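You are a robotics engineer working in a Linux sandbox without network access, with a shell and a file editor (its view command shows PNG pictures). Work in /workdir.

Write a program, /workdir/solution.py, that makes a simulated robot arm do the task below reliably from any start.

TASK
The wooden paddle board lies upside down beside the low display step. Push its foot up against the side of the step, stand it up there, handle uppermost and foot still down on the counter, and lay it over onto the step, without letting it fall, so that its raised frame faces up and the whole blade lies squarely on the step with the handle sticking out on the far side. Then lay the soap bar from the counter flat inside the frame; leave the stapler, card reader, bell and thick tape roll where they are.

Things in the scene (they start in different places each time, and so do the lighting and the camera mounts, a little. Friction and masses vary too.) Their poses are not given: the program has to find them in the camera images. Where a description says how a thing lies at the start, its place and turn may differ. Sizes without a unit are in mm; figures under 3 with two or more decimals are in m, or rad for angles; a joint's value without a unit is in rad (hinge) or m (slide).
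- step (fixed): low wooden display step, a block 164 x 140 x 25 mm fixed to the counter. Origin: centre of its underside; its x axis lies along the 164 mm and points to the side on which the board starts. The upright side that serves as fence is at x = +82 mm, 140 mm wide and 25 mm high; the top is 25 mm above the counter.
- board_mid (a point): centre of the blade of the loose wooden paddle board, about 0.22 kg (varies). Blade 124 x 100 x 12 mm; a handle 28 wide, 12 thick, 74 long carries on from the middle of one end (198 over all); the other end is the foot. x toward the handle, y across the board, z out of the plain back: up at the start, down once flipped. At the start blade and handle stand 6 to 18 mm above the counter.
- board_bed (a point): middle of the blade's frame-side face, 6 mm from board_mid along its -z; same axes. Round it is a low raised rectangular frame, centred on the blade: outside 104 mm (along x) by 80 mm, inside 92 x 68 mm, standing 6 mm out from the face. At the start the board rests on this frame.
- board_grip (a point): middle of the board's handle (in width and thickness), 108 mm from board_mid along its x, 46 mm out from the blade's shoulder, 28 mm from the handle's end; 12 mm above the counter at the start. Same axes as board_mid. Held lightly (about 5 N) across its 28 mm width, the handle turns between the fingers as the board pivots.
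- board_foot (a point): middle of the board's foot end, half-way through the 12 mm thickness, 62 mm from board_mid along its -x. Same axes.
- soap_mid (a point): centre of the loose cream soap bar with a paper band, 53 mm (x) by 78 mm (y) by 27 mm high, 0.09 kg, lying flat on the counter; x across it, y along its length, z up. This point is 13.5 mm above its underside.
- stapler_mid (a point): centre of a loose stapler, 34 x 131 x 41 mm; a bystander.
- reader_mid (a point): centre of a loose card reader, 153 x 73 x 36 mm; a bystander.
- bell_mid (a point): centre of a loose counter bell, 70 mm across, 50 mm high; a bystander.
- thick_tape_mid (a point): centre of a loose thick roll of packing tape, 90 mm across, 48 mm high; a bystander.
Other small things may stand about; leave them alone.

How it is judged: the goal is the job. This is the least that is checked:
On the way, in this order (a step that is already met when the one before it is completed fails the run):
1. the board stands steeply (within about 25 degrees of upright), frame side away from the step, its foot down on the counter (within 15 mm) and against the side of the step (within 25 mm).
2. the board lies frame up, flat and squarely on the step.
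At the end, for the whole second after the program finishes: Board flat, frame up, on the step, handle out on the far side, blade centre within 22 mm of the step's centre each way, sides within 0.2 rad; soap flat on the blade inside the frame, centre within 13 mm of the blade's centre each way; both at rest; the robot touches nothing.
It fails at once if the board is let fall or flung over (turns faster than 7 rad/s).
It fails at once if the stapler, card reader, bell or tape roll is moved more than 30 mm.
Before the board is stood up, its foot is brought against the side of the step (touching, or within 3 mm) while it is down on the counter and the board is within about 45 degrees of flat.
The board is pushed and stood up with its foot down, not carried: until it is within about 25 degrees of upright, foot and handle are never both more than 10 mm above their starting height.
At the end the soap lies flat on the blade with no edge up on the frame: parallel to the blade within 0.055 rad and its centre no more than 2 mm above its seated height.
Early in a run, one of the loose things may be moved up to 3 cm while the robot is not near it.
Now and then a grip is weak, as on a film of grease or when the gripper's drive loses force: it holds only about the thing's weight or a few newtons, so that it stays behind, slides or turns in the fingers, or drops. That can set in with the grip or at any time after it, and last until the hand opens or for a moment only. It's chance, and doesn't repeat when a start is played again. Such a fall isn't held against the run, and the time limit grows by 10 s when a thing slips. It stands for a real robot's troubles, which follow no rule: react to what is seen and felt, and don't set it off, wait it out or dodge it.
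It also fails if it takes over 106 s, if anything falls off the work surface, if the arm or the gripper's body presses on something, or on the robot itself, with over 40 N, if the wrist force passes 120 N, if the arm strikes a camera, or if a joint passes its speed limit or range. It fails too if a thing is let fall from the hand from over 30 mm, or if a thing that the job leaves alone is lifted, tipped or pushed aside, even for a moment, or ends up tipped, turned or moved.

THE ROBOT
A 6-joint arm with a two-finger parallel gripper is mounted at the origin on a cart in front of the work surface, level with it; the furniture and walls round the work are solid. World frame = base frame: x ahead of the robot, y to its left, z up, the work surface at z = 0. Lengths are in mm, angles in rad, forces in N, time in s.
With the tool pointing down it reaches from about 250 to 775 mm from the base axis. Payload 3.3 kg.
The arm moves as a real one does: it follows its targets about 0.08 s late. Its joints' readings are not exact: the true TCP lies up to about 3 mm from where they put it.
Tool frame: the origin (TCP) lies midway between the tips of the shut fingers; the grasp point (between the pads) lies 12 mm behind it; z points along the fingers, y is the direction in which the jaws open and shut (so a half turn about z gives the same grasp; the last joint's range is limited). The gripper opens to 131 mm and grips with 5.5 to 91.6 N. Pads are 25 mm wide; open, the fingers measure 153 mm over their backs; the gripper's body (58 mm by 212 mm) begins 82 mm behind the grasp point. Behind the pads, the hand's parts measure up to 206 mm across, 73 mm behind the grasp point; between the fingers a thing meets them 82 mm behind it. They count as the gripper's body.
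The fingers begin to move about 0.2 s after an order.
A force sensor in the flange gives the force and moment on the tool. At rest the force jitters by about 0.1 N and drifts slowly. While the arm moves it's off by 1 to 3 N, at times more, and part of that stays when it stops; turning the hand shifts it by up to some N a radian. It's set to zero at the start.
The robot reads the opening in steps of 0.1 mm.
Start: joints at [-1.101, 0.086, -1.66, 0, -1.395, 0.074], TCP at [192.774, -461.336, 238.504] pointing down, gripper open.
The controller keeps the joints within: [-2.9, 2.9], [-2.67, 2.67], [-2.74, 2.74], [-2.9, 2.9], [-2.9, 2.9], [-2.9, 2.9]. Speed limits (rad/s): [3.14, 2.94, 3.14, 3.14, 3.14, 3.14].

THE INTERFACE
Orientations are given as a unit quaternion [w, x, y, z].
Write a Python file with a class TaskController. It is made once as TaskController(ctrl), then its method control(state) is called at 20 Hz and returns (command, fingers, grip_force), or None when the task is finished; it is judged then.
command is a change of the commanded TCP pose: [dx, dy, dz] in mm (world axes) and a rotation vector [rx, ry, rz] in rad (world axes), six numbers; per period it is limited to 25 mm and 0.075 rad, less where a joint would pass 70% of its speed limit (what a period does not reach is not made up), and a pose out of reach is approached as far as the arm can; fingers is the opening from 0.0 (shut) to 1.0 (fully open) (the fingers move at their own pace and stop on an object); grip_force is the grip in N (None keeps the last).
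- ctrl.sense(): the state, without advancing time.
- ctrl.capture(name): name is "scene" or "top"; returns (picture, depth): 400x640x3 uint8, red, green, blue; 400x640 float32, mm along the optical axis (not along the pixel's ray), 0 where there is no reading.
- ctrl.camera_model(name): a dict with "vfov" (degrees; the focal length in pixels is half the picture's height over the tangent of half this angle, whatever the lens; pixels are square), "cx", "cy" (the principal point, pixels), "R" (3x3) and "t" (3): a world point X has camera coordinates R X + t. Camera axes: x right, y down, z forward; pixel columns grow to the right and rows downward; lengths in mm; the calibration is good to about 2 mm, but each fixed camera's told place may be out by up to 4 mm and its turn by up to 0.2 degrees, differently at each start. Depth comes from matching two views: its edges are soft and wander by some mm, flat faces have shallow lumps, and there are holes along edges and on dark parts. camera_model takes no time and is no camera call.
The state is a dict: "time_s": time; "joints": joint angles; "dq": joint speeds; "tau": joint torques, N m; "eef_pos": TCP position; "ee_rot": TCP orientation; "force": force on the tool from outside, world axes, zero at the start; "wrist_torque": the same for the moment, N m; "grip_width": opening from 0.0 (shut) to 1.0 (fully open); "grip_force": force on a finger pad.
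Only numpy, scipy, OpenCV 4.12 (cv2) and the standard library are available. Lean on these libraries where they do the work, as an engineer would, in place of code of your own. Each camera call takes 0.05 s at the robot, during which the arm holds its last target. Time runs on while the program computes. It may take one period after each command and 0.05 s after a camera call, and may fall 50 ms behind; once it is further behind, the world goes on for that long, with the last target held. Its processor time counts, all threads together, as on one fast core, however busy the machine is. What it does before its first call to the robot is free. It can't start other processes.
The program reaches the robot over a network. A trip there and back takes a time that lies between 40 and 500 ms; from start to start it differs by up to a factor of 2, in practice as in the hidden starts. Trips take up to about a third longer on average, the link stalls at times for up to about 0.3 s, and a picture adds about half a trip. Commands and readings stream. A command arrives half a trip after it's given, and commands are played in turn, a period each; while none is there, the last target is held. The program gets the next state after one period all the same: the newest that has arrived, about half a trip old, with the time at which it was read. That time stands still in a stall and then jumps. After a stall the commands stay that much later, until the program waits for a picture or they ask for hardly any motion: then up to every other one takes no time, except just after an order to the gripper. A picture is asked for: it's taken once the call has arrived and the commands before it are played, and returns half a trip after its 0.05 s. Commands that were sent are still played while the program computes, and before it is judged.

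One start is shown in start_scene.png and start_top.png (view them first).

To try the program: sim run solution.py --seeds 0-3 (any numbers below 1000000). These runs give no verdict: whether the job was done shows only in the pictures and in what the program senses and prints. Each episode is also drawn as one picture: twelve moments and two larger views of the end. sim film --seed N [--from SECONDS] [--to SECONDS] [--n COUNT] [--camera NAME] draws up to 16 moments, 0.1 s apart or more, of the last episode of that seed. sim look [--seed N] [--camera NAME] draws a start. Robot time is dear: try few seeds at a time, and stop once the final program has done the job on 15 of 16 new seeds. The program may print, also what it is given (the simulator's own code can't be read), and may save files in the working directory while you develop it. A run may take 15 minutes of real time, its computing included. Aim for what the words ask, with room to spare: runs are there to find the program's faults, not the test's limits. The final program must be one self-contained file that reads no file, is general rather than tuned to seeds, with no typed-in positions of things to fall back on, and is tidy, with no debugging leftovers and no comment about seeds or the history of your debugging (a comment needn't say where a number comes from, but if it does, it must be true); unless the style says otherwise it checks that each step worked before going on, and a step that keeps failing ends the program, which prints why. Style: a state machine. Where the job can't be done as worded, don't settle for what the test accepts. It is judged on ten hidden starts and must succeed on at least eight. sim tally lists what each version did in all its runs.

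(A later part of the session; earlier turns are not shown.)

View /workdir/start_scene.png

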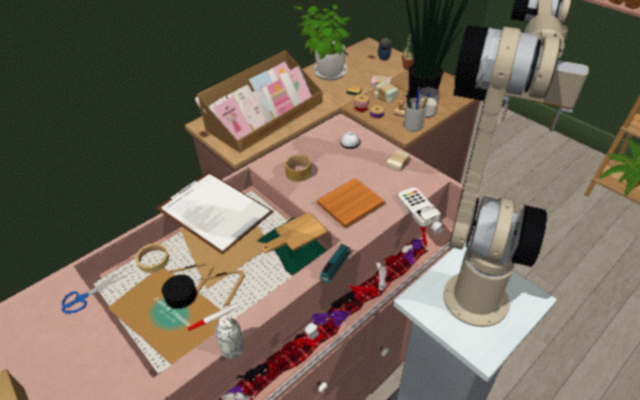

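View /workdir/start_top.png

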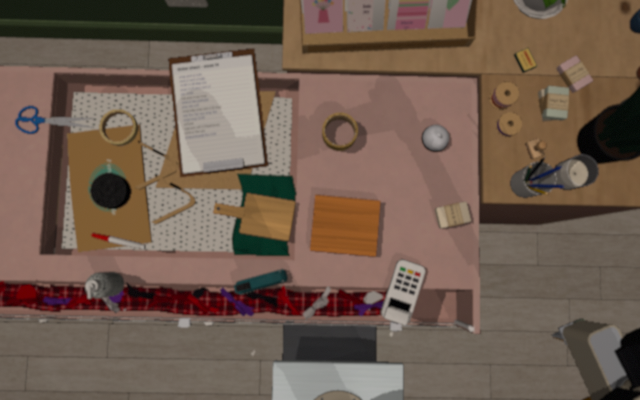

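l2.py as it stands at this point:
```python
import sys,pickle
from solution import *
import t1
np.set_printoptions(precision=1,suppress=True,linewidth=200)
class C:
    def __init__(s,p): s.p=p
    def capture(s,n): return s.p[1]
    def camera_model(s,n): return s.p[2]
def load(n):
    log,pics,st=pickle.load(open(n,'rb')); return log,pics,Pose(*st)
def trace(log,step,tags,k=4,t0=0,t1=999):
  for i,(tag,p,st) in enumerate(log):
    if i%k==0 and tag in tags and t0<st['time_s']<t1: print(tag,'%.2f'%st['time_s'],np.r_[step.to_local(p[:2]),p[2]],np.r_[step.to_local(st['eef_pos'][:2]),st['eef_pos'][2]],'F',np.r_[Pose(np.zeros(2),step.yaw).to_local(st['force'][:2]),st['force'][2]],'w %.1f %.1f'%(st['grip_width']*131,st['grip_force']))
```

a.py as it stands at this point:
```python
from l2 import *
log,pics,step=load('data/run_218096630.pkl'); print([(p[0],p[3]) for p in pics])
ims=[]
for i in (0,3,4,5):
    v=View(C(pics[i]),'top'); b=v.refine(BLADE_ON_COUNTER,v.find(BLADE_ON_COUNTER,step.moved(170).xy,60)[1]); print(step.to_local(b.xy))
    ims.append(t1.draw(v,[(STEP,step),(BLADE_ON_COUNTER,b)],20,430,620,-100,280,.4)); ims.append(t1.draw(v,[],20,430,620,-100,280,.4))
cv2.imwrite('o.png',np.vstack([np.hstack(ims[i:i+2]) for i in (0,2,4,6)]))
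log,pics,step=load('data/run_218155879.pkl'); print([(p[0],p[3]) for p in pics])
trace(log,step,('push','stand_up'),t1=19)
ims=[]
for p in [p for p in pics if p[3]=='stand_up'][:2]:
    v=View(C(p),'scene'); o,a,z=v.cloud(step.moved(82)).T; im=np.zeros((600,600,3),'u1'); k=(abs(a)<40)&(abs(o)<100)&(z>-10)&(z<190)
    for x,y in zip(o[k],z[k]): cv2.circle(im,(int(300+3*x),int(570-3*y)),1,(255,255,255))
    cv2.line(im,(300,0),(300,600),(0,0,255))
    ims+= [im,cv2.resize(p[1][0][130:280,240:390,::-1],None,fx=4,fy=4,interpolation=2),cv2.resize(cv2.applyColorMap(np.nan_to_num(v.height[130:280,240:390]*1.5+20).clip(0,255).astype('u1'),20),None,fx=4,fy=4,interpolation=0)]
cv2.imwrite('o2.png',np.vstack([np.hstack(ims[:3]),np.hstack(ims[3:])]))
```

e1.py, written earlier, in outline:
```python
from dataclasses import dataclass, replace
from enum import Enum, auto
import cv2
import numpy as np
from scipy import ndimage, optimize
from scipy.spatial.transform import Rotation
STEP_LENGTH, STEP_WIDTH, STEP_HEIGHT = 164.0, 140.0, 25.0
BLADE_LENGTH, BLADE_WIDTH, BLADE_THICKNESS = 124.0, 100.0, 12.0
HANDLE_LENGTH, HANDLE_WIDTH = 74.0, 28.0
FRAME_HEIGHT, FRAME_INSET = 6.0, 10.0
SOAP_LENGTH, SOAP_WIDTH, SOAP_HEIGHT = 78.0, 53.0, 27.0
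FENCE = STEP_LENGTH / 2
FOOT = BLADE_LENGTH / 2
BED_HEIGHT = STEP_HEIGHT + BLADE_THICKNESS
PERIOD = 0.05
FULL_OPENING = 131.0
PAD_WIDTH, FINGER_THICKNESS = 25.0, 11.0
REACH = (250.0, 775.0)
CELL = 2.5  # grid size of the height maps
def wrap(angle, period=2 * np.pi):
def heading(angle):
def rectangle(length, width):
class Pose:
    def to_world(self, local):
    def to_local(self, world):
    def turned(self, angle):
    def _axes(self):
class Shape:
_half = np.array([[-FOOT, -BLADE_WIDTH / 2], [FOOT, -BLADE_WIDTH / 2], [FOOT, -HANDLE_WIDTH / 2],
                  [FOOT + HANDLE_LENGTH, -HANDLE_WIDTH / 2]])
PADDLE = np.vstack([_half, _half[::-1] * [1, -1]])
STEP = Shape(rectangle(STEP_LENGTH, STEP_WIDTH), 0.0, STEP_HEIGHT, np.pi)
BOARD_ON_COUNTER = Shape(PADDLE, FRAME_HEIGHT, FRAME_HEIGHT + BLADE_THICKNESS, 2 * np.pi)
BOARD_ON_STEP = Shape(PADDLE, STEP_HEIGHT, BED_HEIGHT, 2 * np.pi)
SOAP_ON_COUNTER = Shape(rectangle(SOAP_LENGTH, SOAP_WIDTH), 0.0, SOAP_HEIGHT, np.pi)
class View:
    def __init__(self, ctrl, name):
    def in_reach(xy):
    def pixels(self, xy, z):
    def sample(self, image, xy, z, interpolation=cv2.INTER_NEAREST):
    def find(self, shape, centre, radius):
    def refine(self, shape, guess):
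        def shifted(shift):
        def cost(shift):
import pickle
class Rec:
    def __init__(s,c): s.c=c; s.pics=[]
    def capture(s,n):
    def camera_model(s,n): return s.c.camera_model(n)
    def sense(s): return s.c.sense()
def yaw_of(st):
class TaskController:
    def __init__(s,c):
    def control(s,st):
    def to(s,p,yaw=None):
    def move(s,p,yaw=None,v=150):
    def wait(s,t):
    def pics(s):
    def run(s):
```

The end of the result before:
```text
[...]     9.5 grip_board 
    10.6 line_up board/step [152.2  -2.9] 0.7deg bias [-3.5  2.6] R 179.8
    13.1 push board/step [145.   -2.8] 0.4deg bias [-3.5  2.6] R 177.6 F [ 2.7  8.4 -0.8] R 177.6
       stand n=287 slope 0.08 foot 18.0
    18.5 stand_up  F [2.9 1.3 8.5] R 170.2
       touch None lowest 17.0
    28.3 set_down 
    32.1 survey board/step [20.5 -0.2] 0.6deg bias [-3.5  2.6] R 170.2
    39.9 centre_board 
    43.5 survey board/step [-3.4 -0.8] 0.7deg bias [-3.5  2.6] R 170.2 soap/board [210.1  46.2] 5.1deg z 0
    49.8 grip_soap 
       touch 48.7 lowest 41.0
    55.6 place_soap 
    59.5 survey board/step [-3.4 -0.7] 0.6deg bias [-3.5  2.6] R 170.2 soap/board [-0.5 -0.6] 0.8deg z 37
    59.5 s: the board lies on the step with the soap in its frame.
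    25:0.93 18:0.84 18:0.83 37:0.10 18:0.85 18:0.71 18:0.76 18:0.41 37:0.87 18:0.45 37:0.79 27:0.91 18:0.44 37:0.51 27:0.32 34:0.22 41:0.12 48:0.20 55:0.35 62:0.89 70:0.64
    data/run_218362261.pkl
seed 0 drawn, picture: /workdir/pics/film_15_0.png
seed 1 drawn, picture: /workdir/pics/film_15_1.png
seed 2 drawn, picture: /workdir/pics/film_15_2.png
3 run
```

```bash
cd /workdir; cat > a.py <<'E'
from l2 import *
log,pics,step=load('data/run_218359360.pkl')
trace(log,step,('lay_over','set_down'),3)
trace(log,step,('withdraw',),3,t1=28)
trace(log,step,('centre_board','place_soap','withdraw','grip_soap'),4,t0=33,t1=39)
trace(log,step,('place_soap','withdraw'),2,t0=50.5,t1=55)
log,pics,step=load('data/run_218403036.pkl')
trace(log,step,('line_up','push'),2,t1=13)
E
python3 a.py
```

```text
lay_over 17.82 [ 87.5   0.  162.3] [ 86.3  -0.9 164.4] F [ 0.9 -0.5  8. ] w 27.9 5.5
lay_over 17.98 [ 87.5   0.  164.2] [ 86.3  -0.9 164.4] F [ 0.9 -0.5  8.2] w 27.9 5.5
lay_over 18.12 [ 87.    0.  164.4] [ 86.3  -0.8 164.5] F [ 0.3 -0.2  2.1] w 27.9 5.5
lay_over 18.27 [ 84.9   0.  164.6] [ 86.2  -0.4 164.7] F [-0.  -0.3 -1.7] w 27.9 5.5
lay_over 18.43 [ 80.9   0.  164.8] [ 86.2   0.1 164.7] F [ 0.   0.8 -2.3] w 27.9 5.5
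lay_over 18.57 [ 75.1   0.  165. ] [ 84.6   0.2 164.8] F [ 0.4  0.9 -2.8] w 27.9 5.5
lay_over 18.73 [ 67.7   0.  164.8] [ 80.5   0.1 165.2] F [-0.4  0.7 -2.5] w 27.9 5.5
lay_over 18.88 [ 58.8   0.  164.1] [ 74.6   0.  165.4] F [ 0.2  0.9 -2. ] w 27.9 5.5
lay_over 19.02 [ 48.5   0.  162.7] [ 67.    0.2 165.3] F [ 0.6  0.9 -2.3] w 27.9 5.5
lay_over 19.18 [ 37.2   0.  160.2] [ 57.9   0.8 164.7] F [ 0.1  0.7 -0.2] w 27.9 5.5
lay_over 19.32 [ 25.1   0.  156.5] [ 47.5   0.8 163.5] F [-0.3  0.5  1.4] w 27.9 5.5
lay_over 19.48 [ 12.6   0.  151.5] [ 36.2   0.4 161.4] F [ 0.2  1.2 -1. ] w 27.9 5.5
lay_over 19.62 [  0.1   0.  145.1] [ 24.2   0.1 158.7] F [ 0.9  1.7 -2.3] w 27.9 5.5
lay_over 19.77 [-12.    0.  137.4] [ 11.7  -0.3 153.4] F [-0.6 -0.1 -1.6] w 27.9 5.5
lay_over 19.93 [-23.5   0.  128.4] [ -1.   -0.4 146.2] F [-0.9  1.1  0.7] w 27.8 5.5
lay_over 20.07 [-33.9   0.  118.6] [-13.1  -0.2 137.7] F [0.2 1.6 0. ] w 27.8 5.5
lay_over 20.23 [-43.2   0.  108.1] [-24.3   0.1 128.2] F [ 1.6  0.3 -0.4] w 27.8 5.5
lay_over 20.38 [-51.    0.   97.4] [-34.7   0.  118.4] F [ 0.   0.3 -0.4] w 27.8 5.5
lay_over 20.52 [-57.5   0.   86.8] [-43.9   0.  107.9] F [ 0.6  0.2 -0.2] w 27.8 5.5
lay_over 20.68 [-62.6   0.   76.8] [-51.7   0.   97.2] F [-0.   0.9  0.1] w 27.8 5.5
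lay_over 20.82 [-66.6   0.   67.7] [-58.2   0.   86.7] F [-0.3  0.8  0.1] w 27.9 5.5
lay_over 20.98 [-69.4   0.   59.8] [-63.5   0.   76.2] F [-0.6  0.3 -0.2] w 27.9 5.5
lay_over 21.12 [-71.4   0.   53.4] [-67.1   0.   67.6] F [-0.1  0.5  0.1] w 27.9 5.5
lay_over 21.27 [-72.7   0.   48.7] [-69.9   0.   59.8] F [-0.   0.3 -0.5] w 27.9 5.5
lay_over 21.43 [-73.4   0.   45.8] [-71.8   0.   53.5] F [-0.9  0.3  0.1] w 27.9 5.5
lay_over 21.57 [-73.6   0.   44.8] [-73.    0.   48.9] F [-1.   0.8  0.1] w 27.9 5.5
lay_over 21.73 [-75.6   0.   44.8] [-73.7   0.   46.2] F [-1.3  0.8  0.5] w 27.9 5.5
lay_over 21.88 [-81.2   0.   44.8] [-73.9   0.   45.3] F [ 0.1  0.2 -0.1] w 27.9 5.5
lay_over 22.03 [-89.3   0.   44.8] [-75.6   0.5  44.9] F [ 2.2  0.1 -1. ] w 27.9 5.5
lay_over 22.18 [-98.3   0.   44.8] [-81.    2.1  43.6] F [ 2.4  0.6 -1.5] w 27.9 5.5
lay_over 22.32 [-106.3    0.    44.8] [-89.5   1.2  43.9] F [ 1.6  0.8 -1.4] w 27.9 5.5
lay_over 22.48 [-111.9    0.    44.8] [-98.9  -0.5  44.8] F [ 1.3 -0.  -0.7] w 27.9 5.5
lay_over 22.62 [-113.9    0.    44.8] [-107.    -0.3   45. ] F [ 1.1  1.2 -0.8] w 27.9 5.5
set_down 22.77 [-113.9    0.    43.4] [-112.3   -0.2   45.1] F [ 1.   0.  -0.6] w 27.9 5.5
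set_down 22.93 [-113.9    0.    39.7] [-114.2   -0.1   45.2] F [ 1.   0.2 -0.7] w 27.9 5.5
set_down 23.07 [-113.9    0.    35.1] [-114.1    0.2   44.3] F [-0.2  0.4 -0.1] w 27.9 5.5
set_down 23.23 [-113.9    0.    31.4] [-114.4   -0.6   41.4] F [-0.8  0.5 -0.6] w 27.9 5.5
set_down 23.38 [-113.9    0.    30. ] [-114.7   -1.4   36.7] F [-1.8  0.9 -0.2] w 27.9 5.5
set_down 23.52 [-113.9    0.    30. ] [-114.5   -0.4   32.1] F [-1.2  0.4 -0.8] w 27.9 5.5
set_down 23.68 [-113.9    0.    30. ] [-114.4   -0.    30.5] F [-1.3  0.6 -0.5] w 27.9 5.5
set_down 23.82 [-113.9    0.    29.8] [-114.4   -0.    30.4] F [-1.6 -0.1 -0.4] w 27.9 5.5
set_down 23.98 [-113.9    0.    29. ] [-114.4    0.    30.3] F [-1.3  0.  -0.6] w 27.9 5.5
set_down 24.12 [-113.9    0.    28.2] [-114.4    0.    30.2] F [-1.4  0.3 -0.3] w 27.9 5.5
set_down 24.27 [-113.9    0.    27.5] [-114.5   -0.1   29.8] F [-1.2  0.4  0.1] w 27.9 5.5
set_down 24.43 [-113.9    0.    26.8] [-114.4    0.    28.8] F [-1.3  0.3 -0.7] w 27.9 5.5
set_down 24.57 [-113.9    0.    26. ] [-114.4    0.    27.9] F [-1.3  0.6 -0.6] w 27.9 5.5
set_down 24.73 [-113.9    0.    25.2] [-114.4    0.1   27.2] F [-0.8  0.3 -0.3] w 27.9 5.5
set_down 24.88 [-113.9    0.    24.5] [-114.4    0.1   26.4] F [-1.2  0.6 -0.4] w 27.9 5.5
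set_down 25.02 [-113.9    0.    23.8] [-114.4    0.1   25.6] F [-1.1  0.2 -0.3] w 27.9 5.5
set_down 25.17 [-113.9    0.    23. ] [-114.4    0.1   24.9] F [-1.1  0.4 -0.2] w 27.9 5.5
set_down 25.32 [-113.9    0.    22.2] [-114.4    0.1   24.2] F [-1.1  0.1 -0.2] w 27.9 5.5
set_down 25.48 [-113.9    0.    21.5] [-114.4    0.1   23.4] F [-0.9  0.4 -0.4] w 27.9 5.5
set_down 25.62 [-113.9    0.    20.8] [-114.4    0.1   22.7] F [-1.2  0.4 -0.7] w 27.9 5.5
set_down 25.77 [-113.9    0.    20. ] [-114.4    0.    21.9] F [-1.   0.4 -0.3] w 27.9 5.5
set_down 25.93 [-113.9    0.    19.2] [-114.4    0.1   21.1] F [-0.9  0.1 -0.5] w 27.9 5.5
set_down 26.07 [-113.9    0.    18.5] [-114.4    0.1   20.4] F [-1.4  0.1 -0.4] w 27.9 5.5
set_down 26.23 [-113.9    0.    17.8] [-114.4    0.1   19.6] F [-1.1  0.4 -0.6] w 27.9 5.5
set_down 26.38 [-113.9    0.    17. ] [-114.4    0.1   18.8] F [-1.1  0.7 -0.5] w 27.9 5.5
set_down 26.52 [-113.9    0.    17. ] [-114.4    0.1   18.2] F [-1.4  0.7 -0.7] w 27.9 5.5
withdraw 26.68 [-113.9    0.    17. ] [-114.4    0.1   17.4] F [-1.4  0.5 -0.4] w 27.9 5.5
withdraw 26.82 [-113.9    0.    17. ] [-114.4    0.1   17.4] F [-1.3  0.5 -0.6] w 27.9 5.5
withdraw 26.98 [-113.9    0.    17. ] [-114.4    0.1   17.4] F [-1.3  0.4 -0.5] w 27.9 5.5
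withdraw 27.12 [-113.9    0.    17. ] [-114.2    0.1   17.4] F [-0.7  0.8  0.4] w 37.4 0.0
withdraw 27.27 [-113.9    0.    18.2] [-114.1    0.    17.4] F [-0.4  0.4  0.1] w 45.5 0.0
withdraw 27.43 [-113.9    0.    34.9] [-114.     0.    17.4] F [-0.5  0.5  0.2] w 45.9 0.0
withdraw 27.57 [-113.9    0.    63.5] [-114.     0.    17.4] F [-0.5  0.  -0.8] w 45.9 0.0
withdraw 27.73 [-113.9    0.    89.6] [-113.2    4.7   30.2] F [ 0.1  1.2 -2.1] w 45.9 0.0
withdraw 27.88 [-113.9    0.   100. ] [-113.6    2.1   61.5] F [-0.5  1.3 -0.8] w 45.9 0.0
centre_board 33.01 [-142.7   54.3  119.3] [-207.1  129.   145. ] F [2.  3.1 2.1] w 56.0 0.0
centre_board 33.19 [-110.8   19.8  107.2] [-162.9   80.7  128.2] F [-0.1  0.2 -0.4] w 56.0 0.0
centre_board 33.40 [-94.1   1.7 100.8] [-122.9   37.4  112.7] F [ 0.4  0.8 -2.2] w 56.0 0.0
centre_board 33.60 [-91.9  -0.6  93.7] [-99.   10.2 103.4] F [ 0.7  0.6 -0.6] w 56.0 0.0
centre_board 33.81 [-91.9  -0.6  63.3] [-91.8  -0.2  99.8] F [0.3 1.1 0. ] w 56.0 0.0
centre_board 34.00 [-91.9  -0.6  57. ] [-92.4  -4.5  82.1] F [-1.8  0.7  1. ] w 56.0 0.0
centre_board 34.20 [-91.9  -0.6  57. ] [-91.8   0.2  56.1] F [-0.4  1.4 -1.4] w 56.0 0.0
centre_board 34.40 [-91.9  -0.6  56.6] [-91.8   0.   55.9] F [-0.4  0.6  0.3] w 56.0 0.0
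centre_board 34.61 [-91.9  -0.6  48. ] [-91.8  -0.   56.1] F [-0.5  0.8  0.6] w 56.0 0.0
centre_board 34.80 [-91.9  -0.6  35. ] [-92.2  -2.6  56. ] F [-0.8  0.6  1.1] w 56.0 0.0
centre_board 35.01 [-91.9  -0.6  29. ] [-92.1  -1.9  42.9] F [-1.3  1.7  0.2] w 56.0 0.0
centre_board 35.21 [-91.9  -0.6  29. ] [-91.8  -0.3  30.3] F [-0.4  1.  -0.4] w 56.0 0.0
centre_board 35.40 [-91.9  -0.6  29. ] [-91.8  -0.4  29. ] F [-0.2  0.9  0.1] w 56.0 0.0
centre_board 35.60 [-91.9  -0.6  29. ] [-91.8  -0.4  29. ] F [-0.3  0.6  0.4] w 56.0 0.0
centre_board 35.81 [-91.9  -0.6  29. ] [-91.8  -0.4  29. ] F [-0.3  0.7  0.3] w 56.0 0.0
centre_board 36.01 [-91.9  -0.6  29. ] [-91.8  -0.4  29. ] F [-0.2  1.1  0. ] w 43.3 0.0
centre_board 36.20 [-91.9  -0.6  29. ] [-91.9  -0.4  29. ] F [-0.8  2.4  0.4] w 28.1 0.7
centre_board 36.41 [-91.9  -0.6  29. ] [-91.9  -0.5  29. ] F [-0.2  1.  -0.1] w 27.8 20.0
centre_board 36.60 [-95.4  -0.5  29. ] [-91.8  -0.4  28.9] F [-0.5  0.9 -0. ] w 27.8 20.0
centre_board 36.80 [-106.8   -0.2   29. ] [-92.3  -0.4  29. ] F [ 1.8  0.9 -0.3] w 27.8 20.0
centre_board 37.00 [-115.1    0.    29. ] [-100.7    0.8   29.4] F [ 0.5  1.3 -0.9] w 27.8 20.0
centre_board 37.20 [-115.5    0.    29. ] [-113.    -1.1   30.2] F [ 0.4  0.3 -2. ] w 27.8 20.0
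centre_board 37.40 [-115.5    0.    29. ] [-116.3   -0.5   29.5] F [-0.1 -0.4 -1.4] w 27.8 20.0
withdraw 37.60 [-115.5    0.    29. ] [-116.2   -0.2   29.5] F [ 0.  -0.3 -1.4] w 27.8 20.0
withdraw 37.80 [-115.5    0.    29. ] [-116.2   -0.    29.6] F [ 0.1 -0.3 -1.4] w 27.8 20.0
withdraw 38.00 [-115.5    0.    29. ] [-116.2    0.1   29.6] F [0.2 0.4 0.1] w 37.2 0.0
withdraw 38.21 [-115.5    0.    34.6] [-116.2    0.1   29.6] F [-0.1  0.5  0.1] w 45.7 0.0
withdraw 38.41 [-115.5    0.    69.6] [-116.2    0.5   29.4] F [-0.   0.1 -0.2] w 45.8 0.0
withdraw 38.60 [-115.5    0.    98.6] [-115.8    3.    46.6] F [-0.4  0.5 -2.1] w 45.8 0.0
withdraw 38.80 [-120.2    5.5  101.9] [-116.3    0.1   87.7] F [-0.6 -0.2  2.1] w 45.8 0.0
place_soap 50.60 [-5.2 -0.4 60. ] [-5.7 -1.4 69.2] F [-0.9  0.2  0. ] w 53.0 20.0
place_soap 50.69 [-5.2 -0.4 60. ] [-5.7 -1.5 65.5] F [-0.2  0.3 -0.5] w 53.0 20.0
place_soap 50.79 [-5.2 -0.4 60. ] [-5.7 -0.3 61.5] F [-0.2  0.6 -1. ] w 53.0 20.0
place_soap 50.89 [-5.2 -0.4 60. ] [-5.7 -0.  60.5] F [ 0.   0.3 -0.5] w 53.0 20.0
place_soap 50.99 [-5.2 -0.4 60. ] [-5.6 -0.1 60.5] F [ 0.   0.6 -0.2] w 53.0 20.0
place_soap 51.09 [-5.2 -0.4 59.3] [-5.4 -0.1 60.5] F [ 0.1  0.4 -0.3] w 53.0 20.0
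place_soap 51.19 [-5.2 -0.4 58.6] [-5.3 -0.1 60.5] F [-0.   0.2 -0.5] w 53.0 20.0
place_soap 51.29 [-5.2 -0.4 57.9] [-5.3 -0.1 60.3] F [ 0.3  0.4 -0.8] w 53.0 20.0
place_soap 51.39 [-5.2 -0.4 57.2] [-5.3 -0.4 59.7] F [-0.1  0.6 -0.5] w 53.0 20.0
place_soap 51.49 [-5.2 -0.4 56.5] [-5.3 -0.6 59.1] F [-0.2  0.8 -0.6] w 53.0 20.0
place_soap 51.59 [-5.2 -0.4 55.8] [-5.3 -0.9 58.6] F [-0.1  0.8 -0.7] w 53.0 20.0
place_soap 51.69 [-5.2 -0.4 55.1] [-5.3 -1.  58. ] F [-0.4  0.5 -0.7] w 53.0 20.0
place_soap 51.79 [-5.2 -0.4 54.4] [-5.3 -0.7 57. ] F [ 0.3  0.8 -0.5] w 53.0 20.0
place_soap 51.90 [-5.2 -0.4 53.7] [-5.3 -0.5 56.2] F [-0.3  0.7 -0.2] w 53.0 20.0
place_soap 51.99 [-5.2 -0.4 53. ] [-5.3 -0.5 55.5] F [-0.   0.7 -0.5] w 53.0 20.0
place_soap 52.09 [-5.2 -0.4 52.3] [-5.3 -0.4 54.8] F [-0.5  0.9 -0.6] w 53.0 20.0
place_soap 52.19 [-5.2 -0.4 51.6] [-5.3 -0.4 54.1] F [-0.3  0.7 -0.2] w 53.0 20.0
place_soap 52.29 [-5.2 -0.4 50.9] [-5.3 -0.4 53.4] F [-0.3  0.9 -0.6] w 53.0 20.0
place_soap 52.39 [-5.2 -0.4 50.2] [-5.3 -0.4 52.7] F [-0.2  0.5 -0.5] w 53.0 20.0
place_soap 52.49 [-5.2 -0.4 49.5] [-5.3 -0.4 52. ] F [-0.2  0.8 -0.6] w 53.0 20.0
place_soap 52.59 [-5.2 -0.4 48.8] [-5.3 -0.4 51.3] F [-0.5  0.8 -0.4] w 53.0 20.0
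place_soap 52.69 [-5.2 -0.4 48.1] [-5.3 -0.4 50.6] F [ 0.   0.9 -0.2] w 53.0 20.0
place_soap 52.79 [-5.2 -0.4 47.4] [-5.3 -0.4 49.9] F [-0.2  0.8 -0.7] w 53.0 20.0
place_soap 52.89 [-5.2 -0.4 46.7] [-5.3 -0.4 49.2] F [ 0.2  0.9 -0.3] w 53.0 20.0
place_soap 52.99 [-5.2 -0.4 46. ] [-5.3 -0.4 48.7] F [-0.1  1.9 10.8] w 53.0 20.0
place_soap 53.09 [-5.2 -0.4 46.7] [-5.3 -0.4 48.7] F [ 0.   3.5 11.9] w 53.0 20.0
place_soap 53.19 [-5.2 -0.4 48.1] [-5.3 -0.5 48.5] F [ 0.   4.4 16.9] w 53.0 20.0
place_soap 53.29 [-5.2 -0.4 48.7] [-5.3 -0.5 48.5] F [ 0.8  6.3 24.9] w 53.0 20.0
withdraw 53.39 [-5.2 -0.4 48.7] [-5.3 -0.5 48.5] F [ 0.5  6.1 24.5] w 53.0 20.0
withdraw 53.50 [-5.2 -0.4 48.7] [-5.3 -0.5 48.5] F [ 0.7  6.2 24.5] w 53.0 20.0
withdraw 53.59 [-5.2 -0.4 48.7] [-5.3 -0.5 48.5] F [ 0.8  6.2 24.6] w 53.0 20.0
withdraw 53.69 [-5.2 -0.4 48.7] [-5.3 -0.5 48.5] F [ 0.8  6.2 24.8] w 53.0 20.0
withdraw 53.79 [-5.2 -0.4 48.7] [-5.3 -0.3 48.2] F [-0.4  1.7 -0.9] w 62.5 0.0
withdraw 53.89 [-5.2 -0.4 50.7] [-5.3 -0.4 48.2] F [-0.4  1.1  0.4] w 70.0 0.0
withdraw 53.99 [-5.2 -0.4 64.6] [-5.3 -0.4 48.2] F [-0.2  0.7  0.4] w 70.8 0.0
withdraw 54.09 [-5.2 -0.4 84.2] [-5.3 -0.4 48.3] F [-0.7  0.8  0.3] w 71.0 0.0
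withdraw 54.19 [-5.2 -0.4 98. ] [-5.3  0.7 49. ] F [-0.4 -0.4 -1.5] w 71.0 0.0
withdraw 54.29 [ -5.7   0.1 100.2] [-5.4  4.5 60. ] F [-0.1  1.8 -1.1] w 71.0 0.0
withdraw 54.39 [ -9.9   3.7 101.4] [-5.3  2.5 81. ] F [-0.8  0.6  0.8] w 71.0 0.0
withdraw 54.49 [-18.2  11.  104. ] [-5.3  0.  97.2] F [-0.3  0.3  1.9] w 71.0 0.0
withdraw 54.59 [-30.4  21.7 107.7] [ -5.3  -0.6 101.2] F [-0.3  0.5 -0.2] w 71.0 0.0
withdraw 54.69 [-46.4  35.6 112.6] [ -8.2   1.9 102.1] F [ 1.3  0.  -0.1] w 71.0 0.0
withdraw 54.79 [-65.8  52.5 118.6] [-17.1  10.5 103.9] F [1.3 0.3 0.1] w 71.0 0.0
withdraw 54.89 [-88.3  72.1 125.5] [-30.4  22.3 107.8] F [-0.8  0.5 -1.1] w 71.0 0.0
withdraw 54.99 [-113.4   94.   133.2] [-47.1  36.5 113.3] F [0.7 1.  1.3] w 71.0 0.0
line_up 8.73 [326.3  32.    4. ] [326.3  32.3   3.9] F [-0.4 -1.3  0.8] w 27.9 19.9
line_up 8.83 [324.4  31.    4. ] [326.3  32.3   3.9] F [-0.5 -1.   0.9] w 27.9 19.9
line_up 8.93 [320.7  29.1   4. ] [326.3  32.3   3.9] F [-0.5 -0.9  0.7] w 27.9 19.9
line_up 9.03 [315.4  26.5   4. ] [326.3  32.2   3.9] F [ 1.6 -1.1  1.4] w 27.9 19.9
line_up 9.13 [309.   23.3   4. ] [324.7  31.    3.9] F [ 2.4 -1.1  1.8] w 27.9 19.9
line_up 9.23 [301.9  19.7   4. ] [320.2  28.9   3.9] F [ 1.6 -1.2 -0.2] w 27.9 19.9
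line_up 9.33 [294.5  16.    4. ] [314.   26.1   3.9] F [ 1.  -2.3 -1.4] w 27.9 19.9
line_up 9.43 [287.4  12.4   4. ] [307.   22.6   4. ] F [ 1.1 -1.7 -0.3] w 27.9 19.9
line_up 9.53 [281.    9.2   4. ] [299.7  18.8   4.2] F [ 0.6 -2.5 -1.4] w 27.9 19.9
line_up 9.63 [275.7   6.6   4. ] [292.3  15.    4.3] F [ 0.2 -3.1 -0.8] w 27.9 19.9
line_up 9.73 [272.    4.8   4. ] [285.3  11.5   4.4] F [ 0.3 -2.3 -1.3] w 27.9 19.9
line_up 9.82 [270.1   3.8   4. ] [279.6   8.6   4.4] F [ 0.4 -2.8 -1.2] w 27.9 19.9
line_up 9.93 [269.9   3.7   4. ] [274.3   5.9   4.4] F [ 0.3 -1.6 -1.4] w 27.9 19.9
line_up 10.03 [269.9   3.7   4. ] [271.1   4.3   4.4] F [ 0.9 -2.2 -1.9] w 27.9 19.9
push 10.65 [269.9   3.7   4. ] [269.6   3.5   4.4] F [ 0.6 -2.5 -0.9] w 27.9 19.9
push 10.75 [269.9   3.7   4. ] [269.6   3.5   4.4] F [ 0.6 -2.1 -1. ] w 27.9 19.9
push 10.85 [269.9   3.7   4. ] [269.6   3.5   4.4] F [ 0.4 -2.1 -1. ] w 28.1 5.5
push 10.94 [269.6   3.7   4. ] [269.6   3.5   4.4] F [ 0.3 -2.3 -0.8] w 28.1 5.5
push 11.05 [268.8   3.8   4. ] [269.6   3.5   4.4] F [-0.2 -1.8  0.4] w 28.1 5.5
push 11.15 [267.5   3.9   4. ] [269.6   3.5   4.4] F [-0.3 -1.8  0. ] w 28.1 5.5
push 11.25 [265.8   4.    4. ] [269.5   3.7   4.4] F [ 0.5 -2.  -0.1] w 28.1 5.5
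push 11.35 [264.    4.2   4. ] [269.    4.    4.4] F [ 0.7 -1.8 -0.1] w 28.1 5.5
push 11.45 [262.2   4.4   4. ] [267.5   4.2   4.4] F [ 0.4 -2.1 -0.6] w 27.9 5.5
push 11.55 [260.6   4.5   4. ] [265.6   4.2   4.4] F [ 0.8 -2.3 -0.1] w 27.9 5.5
push 11.65 [259.3   4.6   4. ] [263.6   4.3   4.5] F [ 0.6 -2.4  0.5] w 27.9 5.5
push 11.74 [258.4   4.7   4. ] [261.8   4.3   4.5] F [-0.2 -2.9 -0.1] w 27.9 5.5
push 11.85 [258.2   4.7   4. ] [260.    4.4   4.5] F [ 0.  -2.5 -0. ] w 27.9 5.5
push 11.95 [258.2   4.7   4. ] [258.7   4.4   4.5] F [ 0.4 -3.3 -0.6] w 27.9 5.5
push 12.05 [258.2   4.7   4. ] [258.    4.5   4.5] F [ 0.3 -2.6 -0.5] w 27.9 5.5
push 12.15 [258.2   4.7   4. ] [257.9   4.5   4.5] F [ 0.4 -2.8 -0. ] w 27.9 5.5
```

```bash
cd /workdir; cat > a.py <<'E'
from l2 import *
import e1; sys.modules['program']=e1
log,pics,st=pickle.load(open('data/e1.pkl','rb'))
v=View(C(pics[0]),'top'); step=v.refine(STEP,Pose(st.xy+[3.5,-.6],st.yaw))
v=View(C(pics[-2]),'top'); b=v.refine(BOARD_ON_STEP,v.find(BOARD_ON_STEP,step.xy,90)[1]); print(step.to_local(b.xy))
sc=View(C(pics[1]),'scene'); ss=sc.refine(STEP,sc.refine(STEP,step))
def proj(v,P):
    c=P@v.R.T+v.t; return c[...,:2]/c[...,2:]*v.focal+v.centre
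ims=[]
for p in [p for p in pics if p[0]=='scene'][2:10]:
    v=View(C(p),'scene'); e=p[3]['eef_pos']; u=st.to_local(e[:2])[0]
    P=np.array([[*ss.to_world([u+a,w]),e[2]+h] for w in(14,-14) for a,h in ((-12.5,0),(12.5,0),(12.5,24),(-12.5,24))])
    q=proj(v,P); c=q.mean(0); K=9
    M=np.array([[K,0,250-K*c[0]],[0,K,250-K*c[1]]]); im=cv2.warpAffine(p[1][0][...,::-1],M,(500,600),flags=2)
    for k in (0,4): cv2.polylines(im,[((q[k:k+4]-c)*K+250).astype('i4')],True,(255,0,0))
    ims.append(im)
cv2.imwrite('o.png',np.vstack([np.hstack(ims[:4]),np.hstack(ims[4:])]))
E
python3 a.py; sim film --seed 1 --from 25 --to 25.1 --n 1 --camera x
```

View /workdir/o.png

```text
[12.7 -1. ]
refused: cameras: scene, top
```

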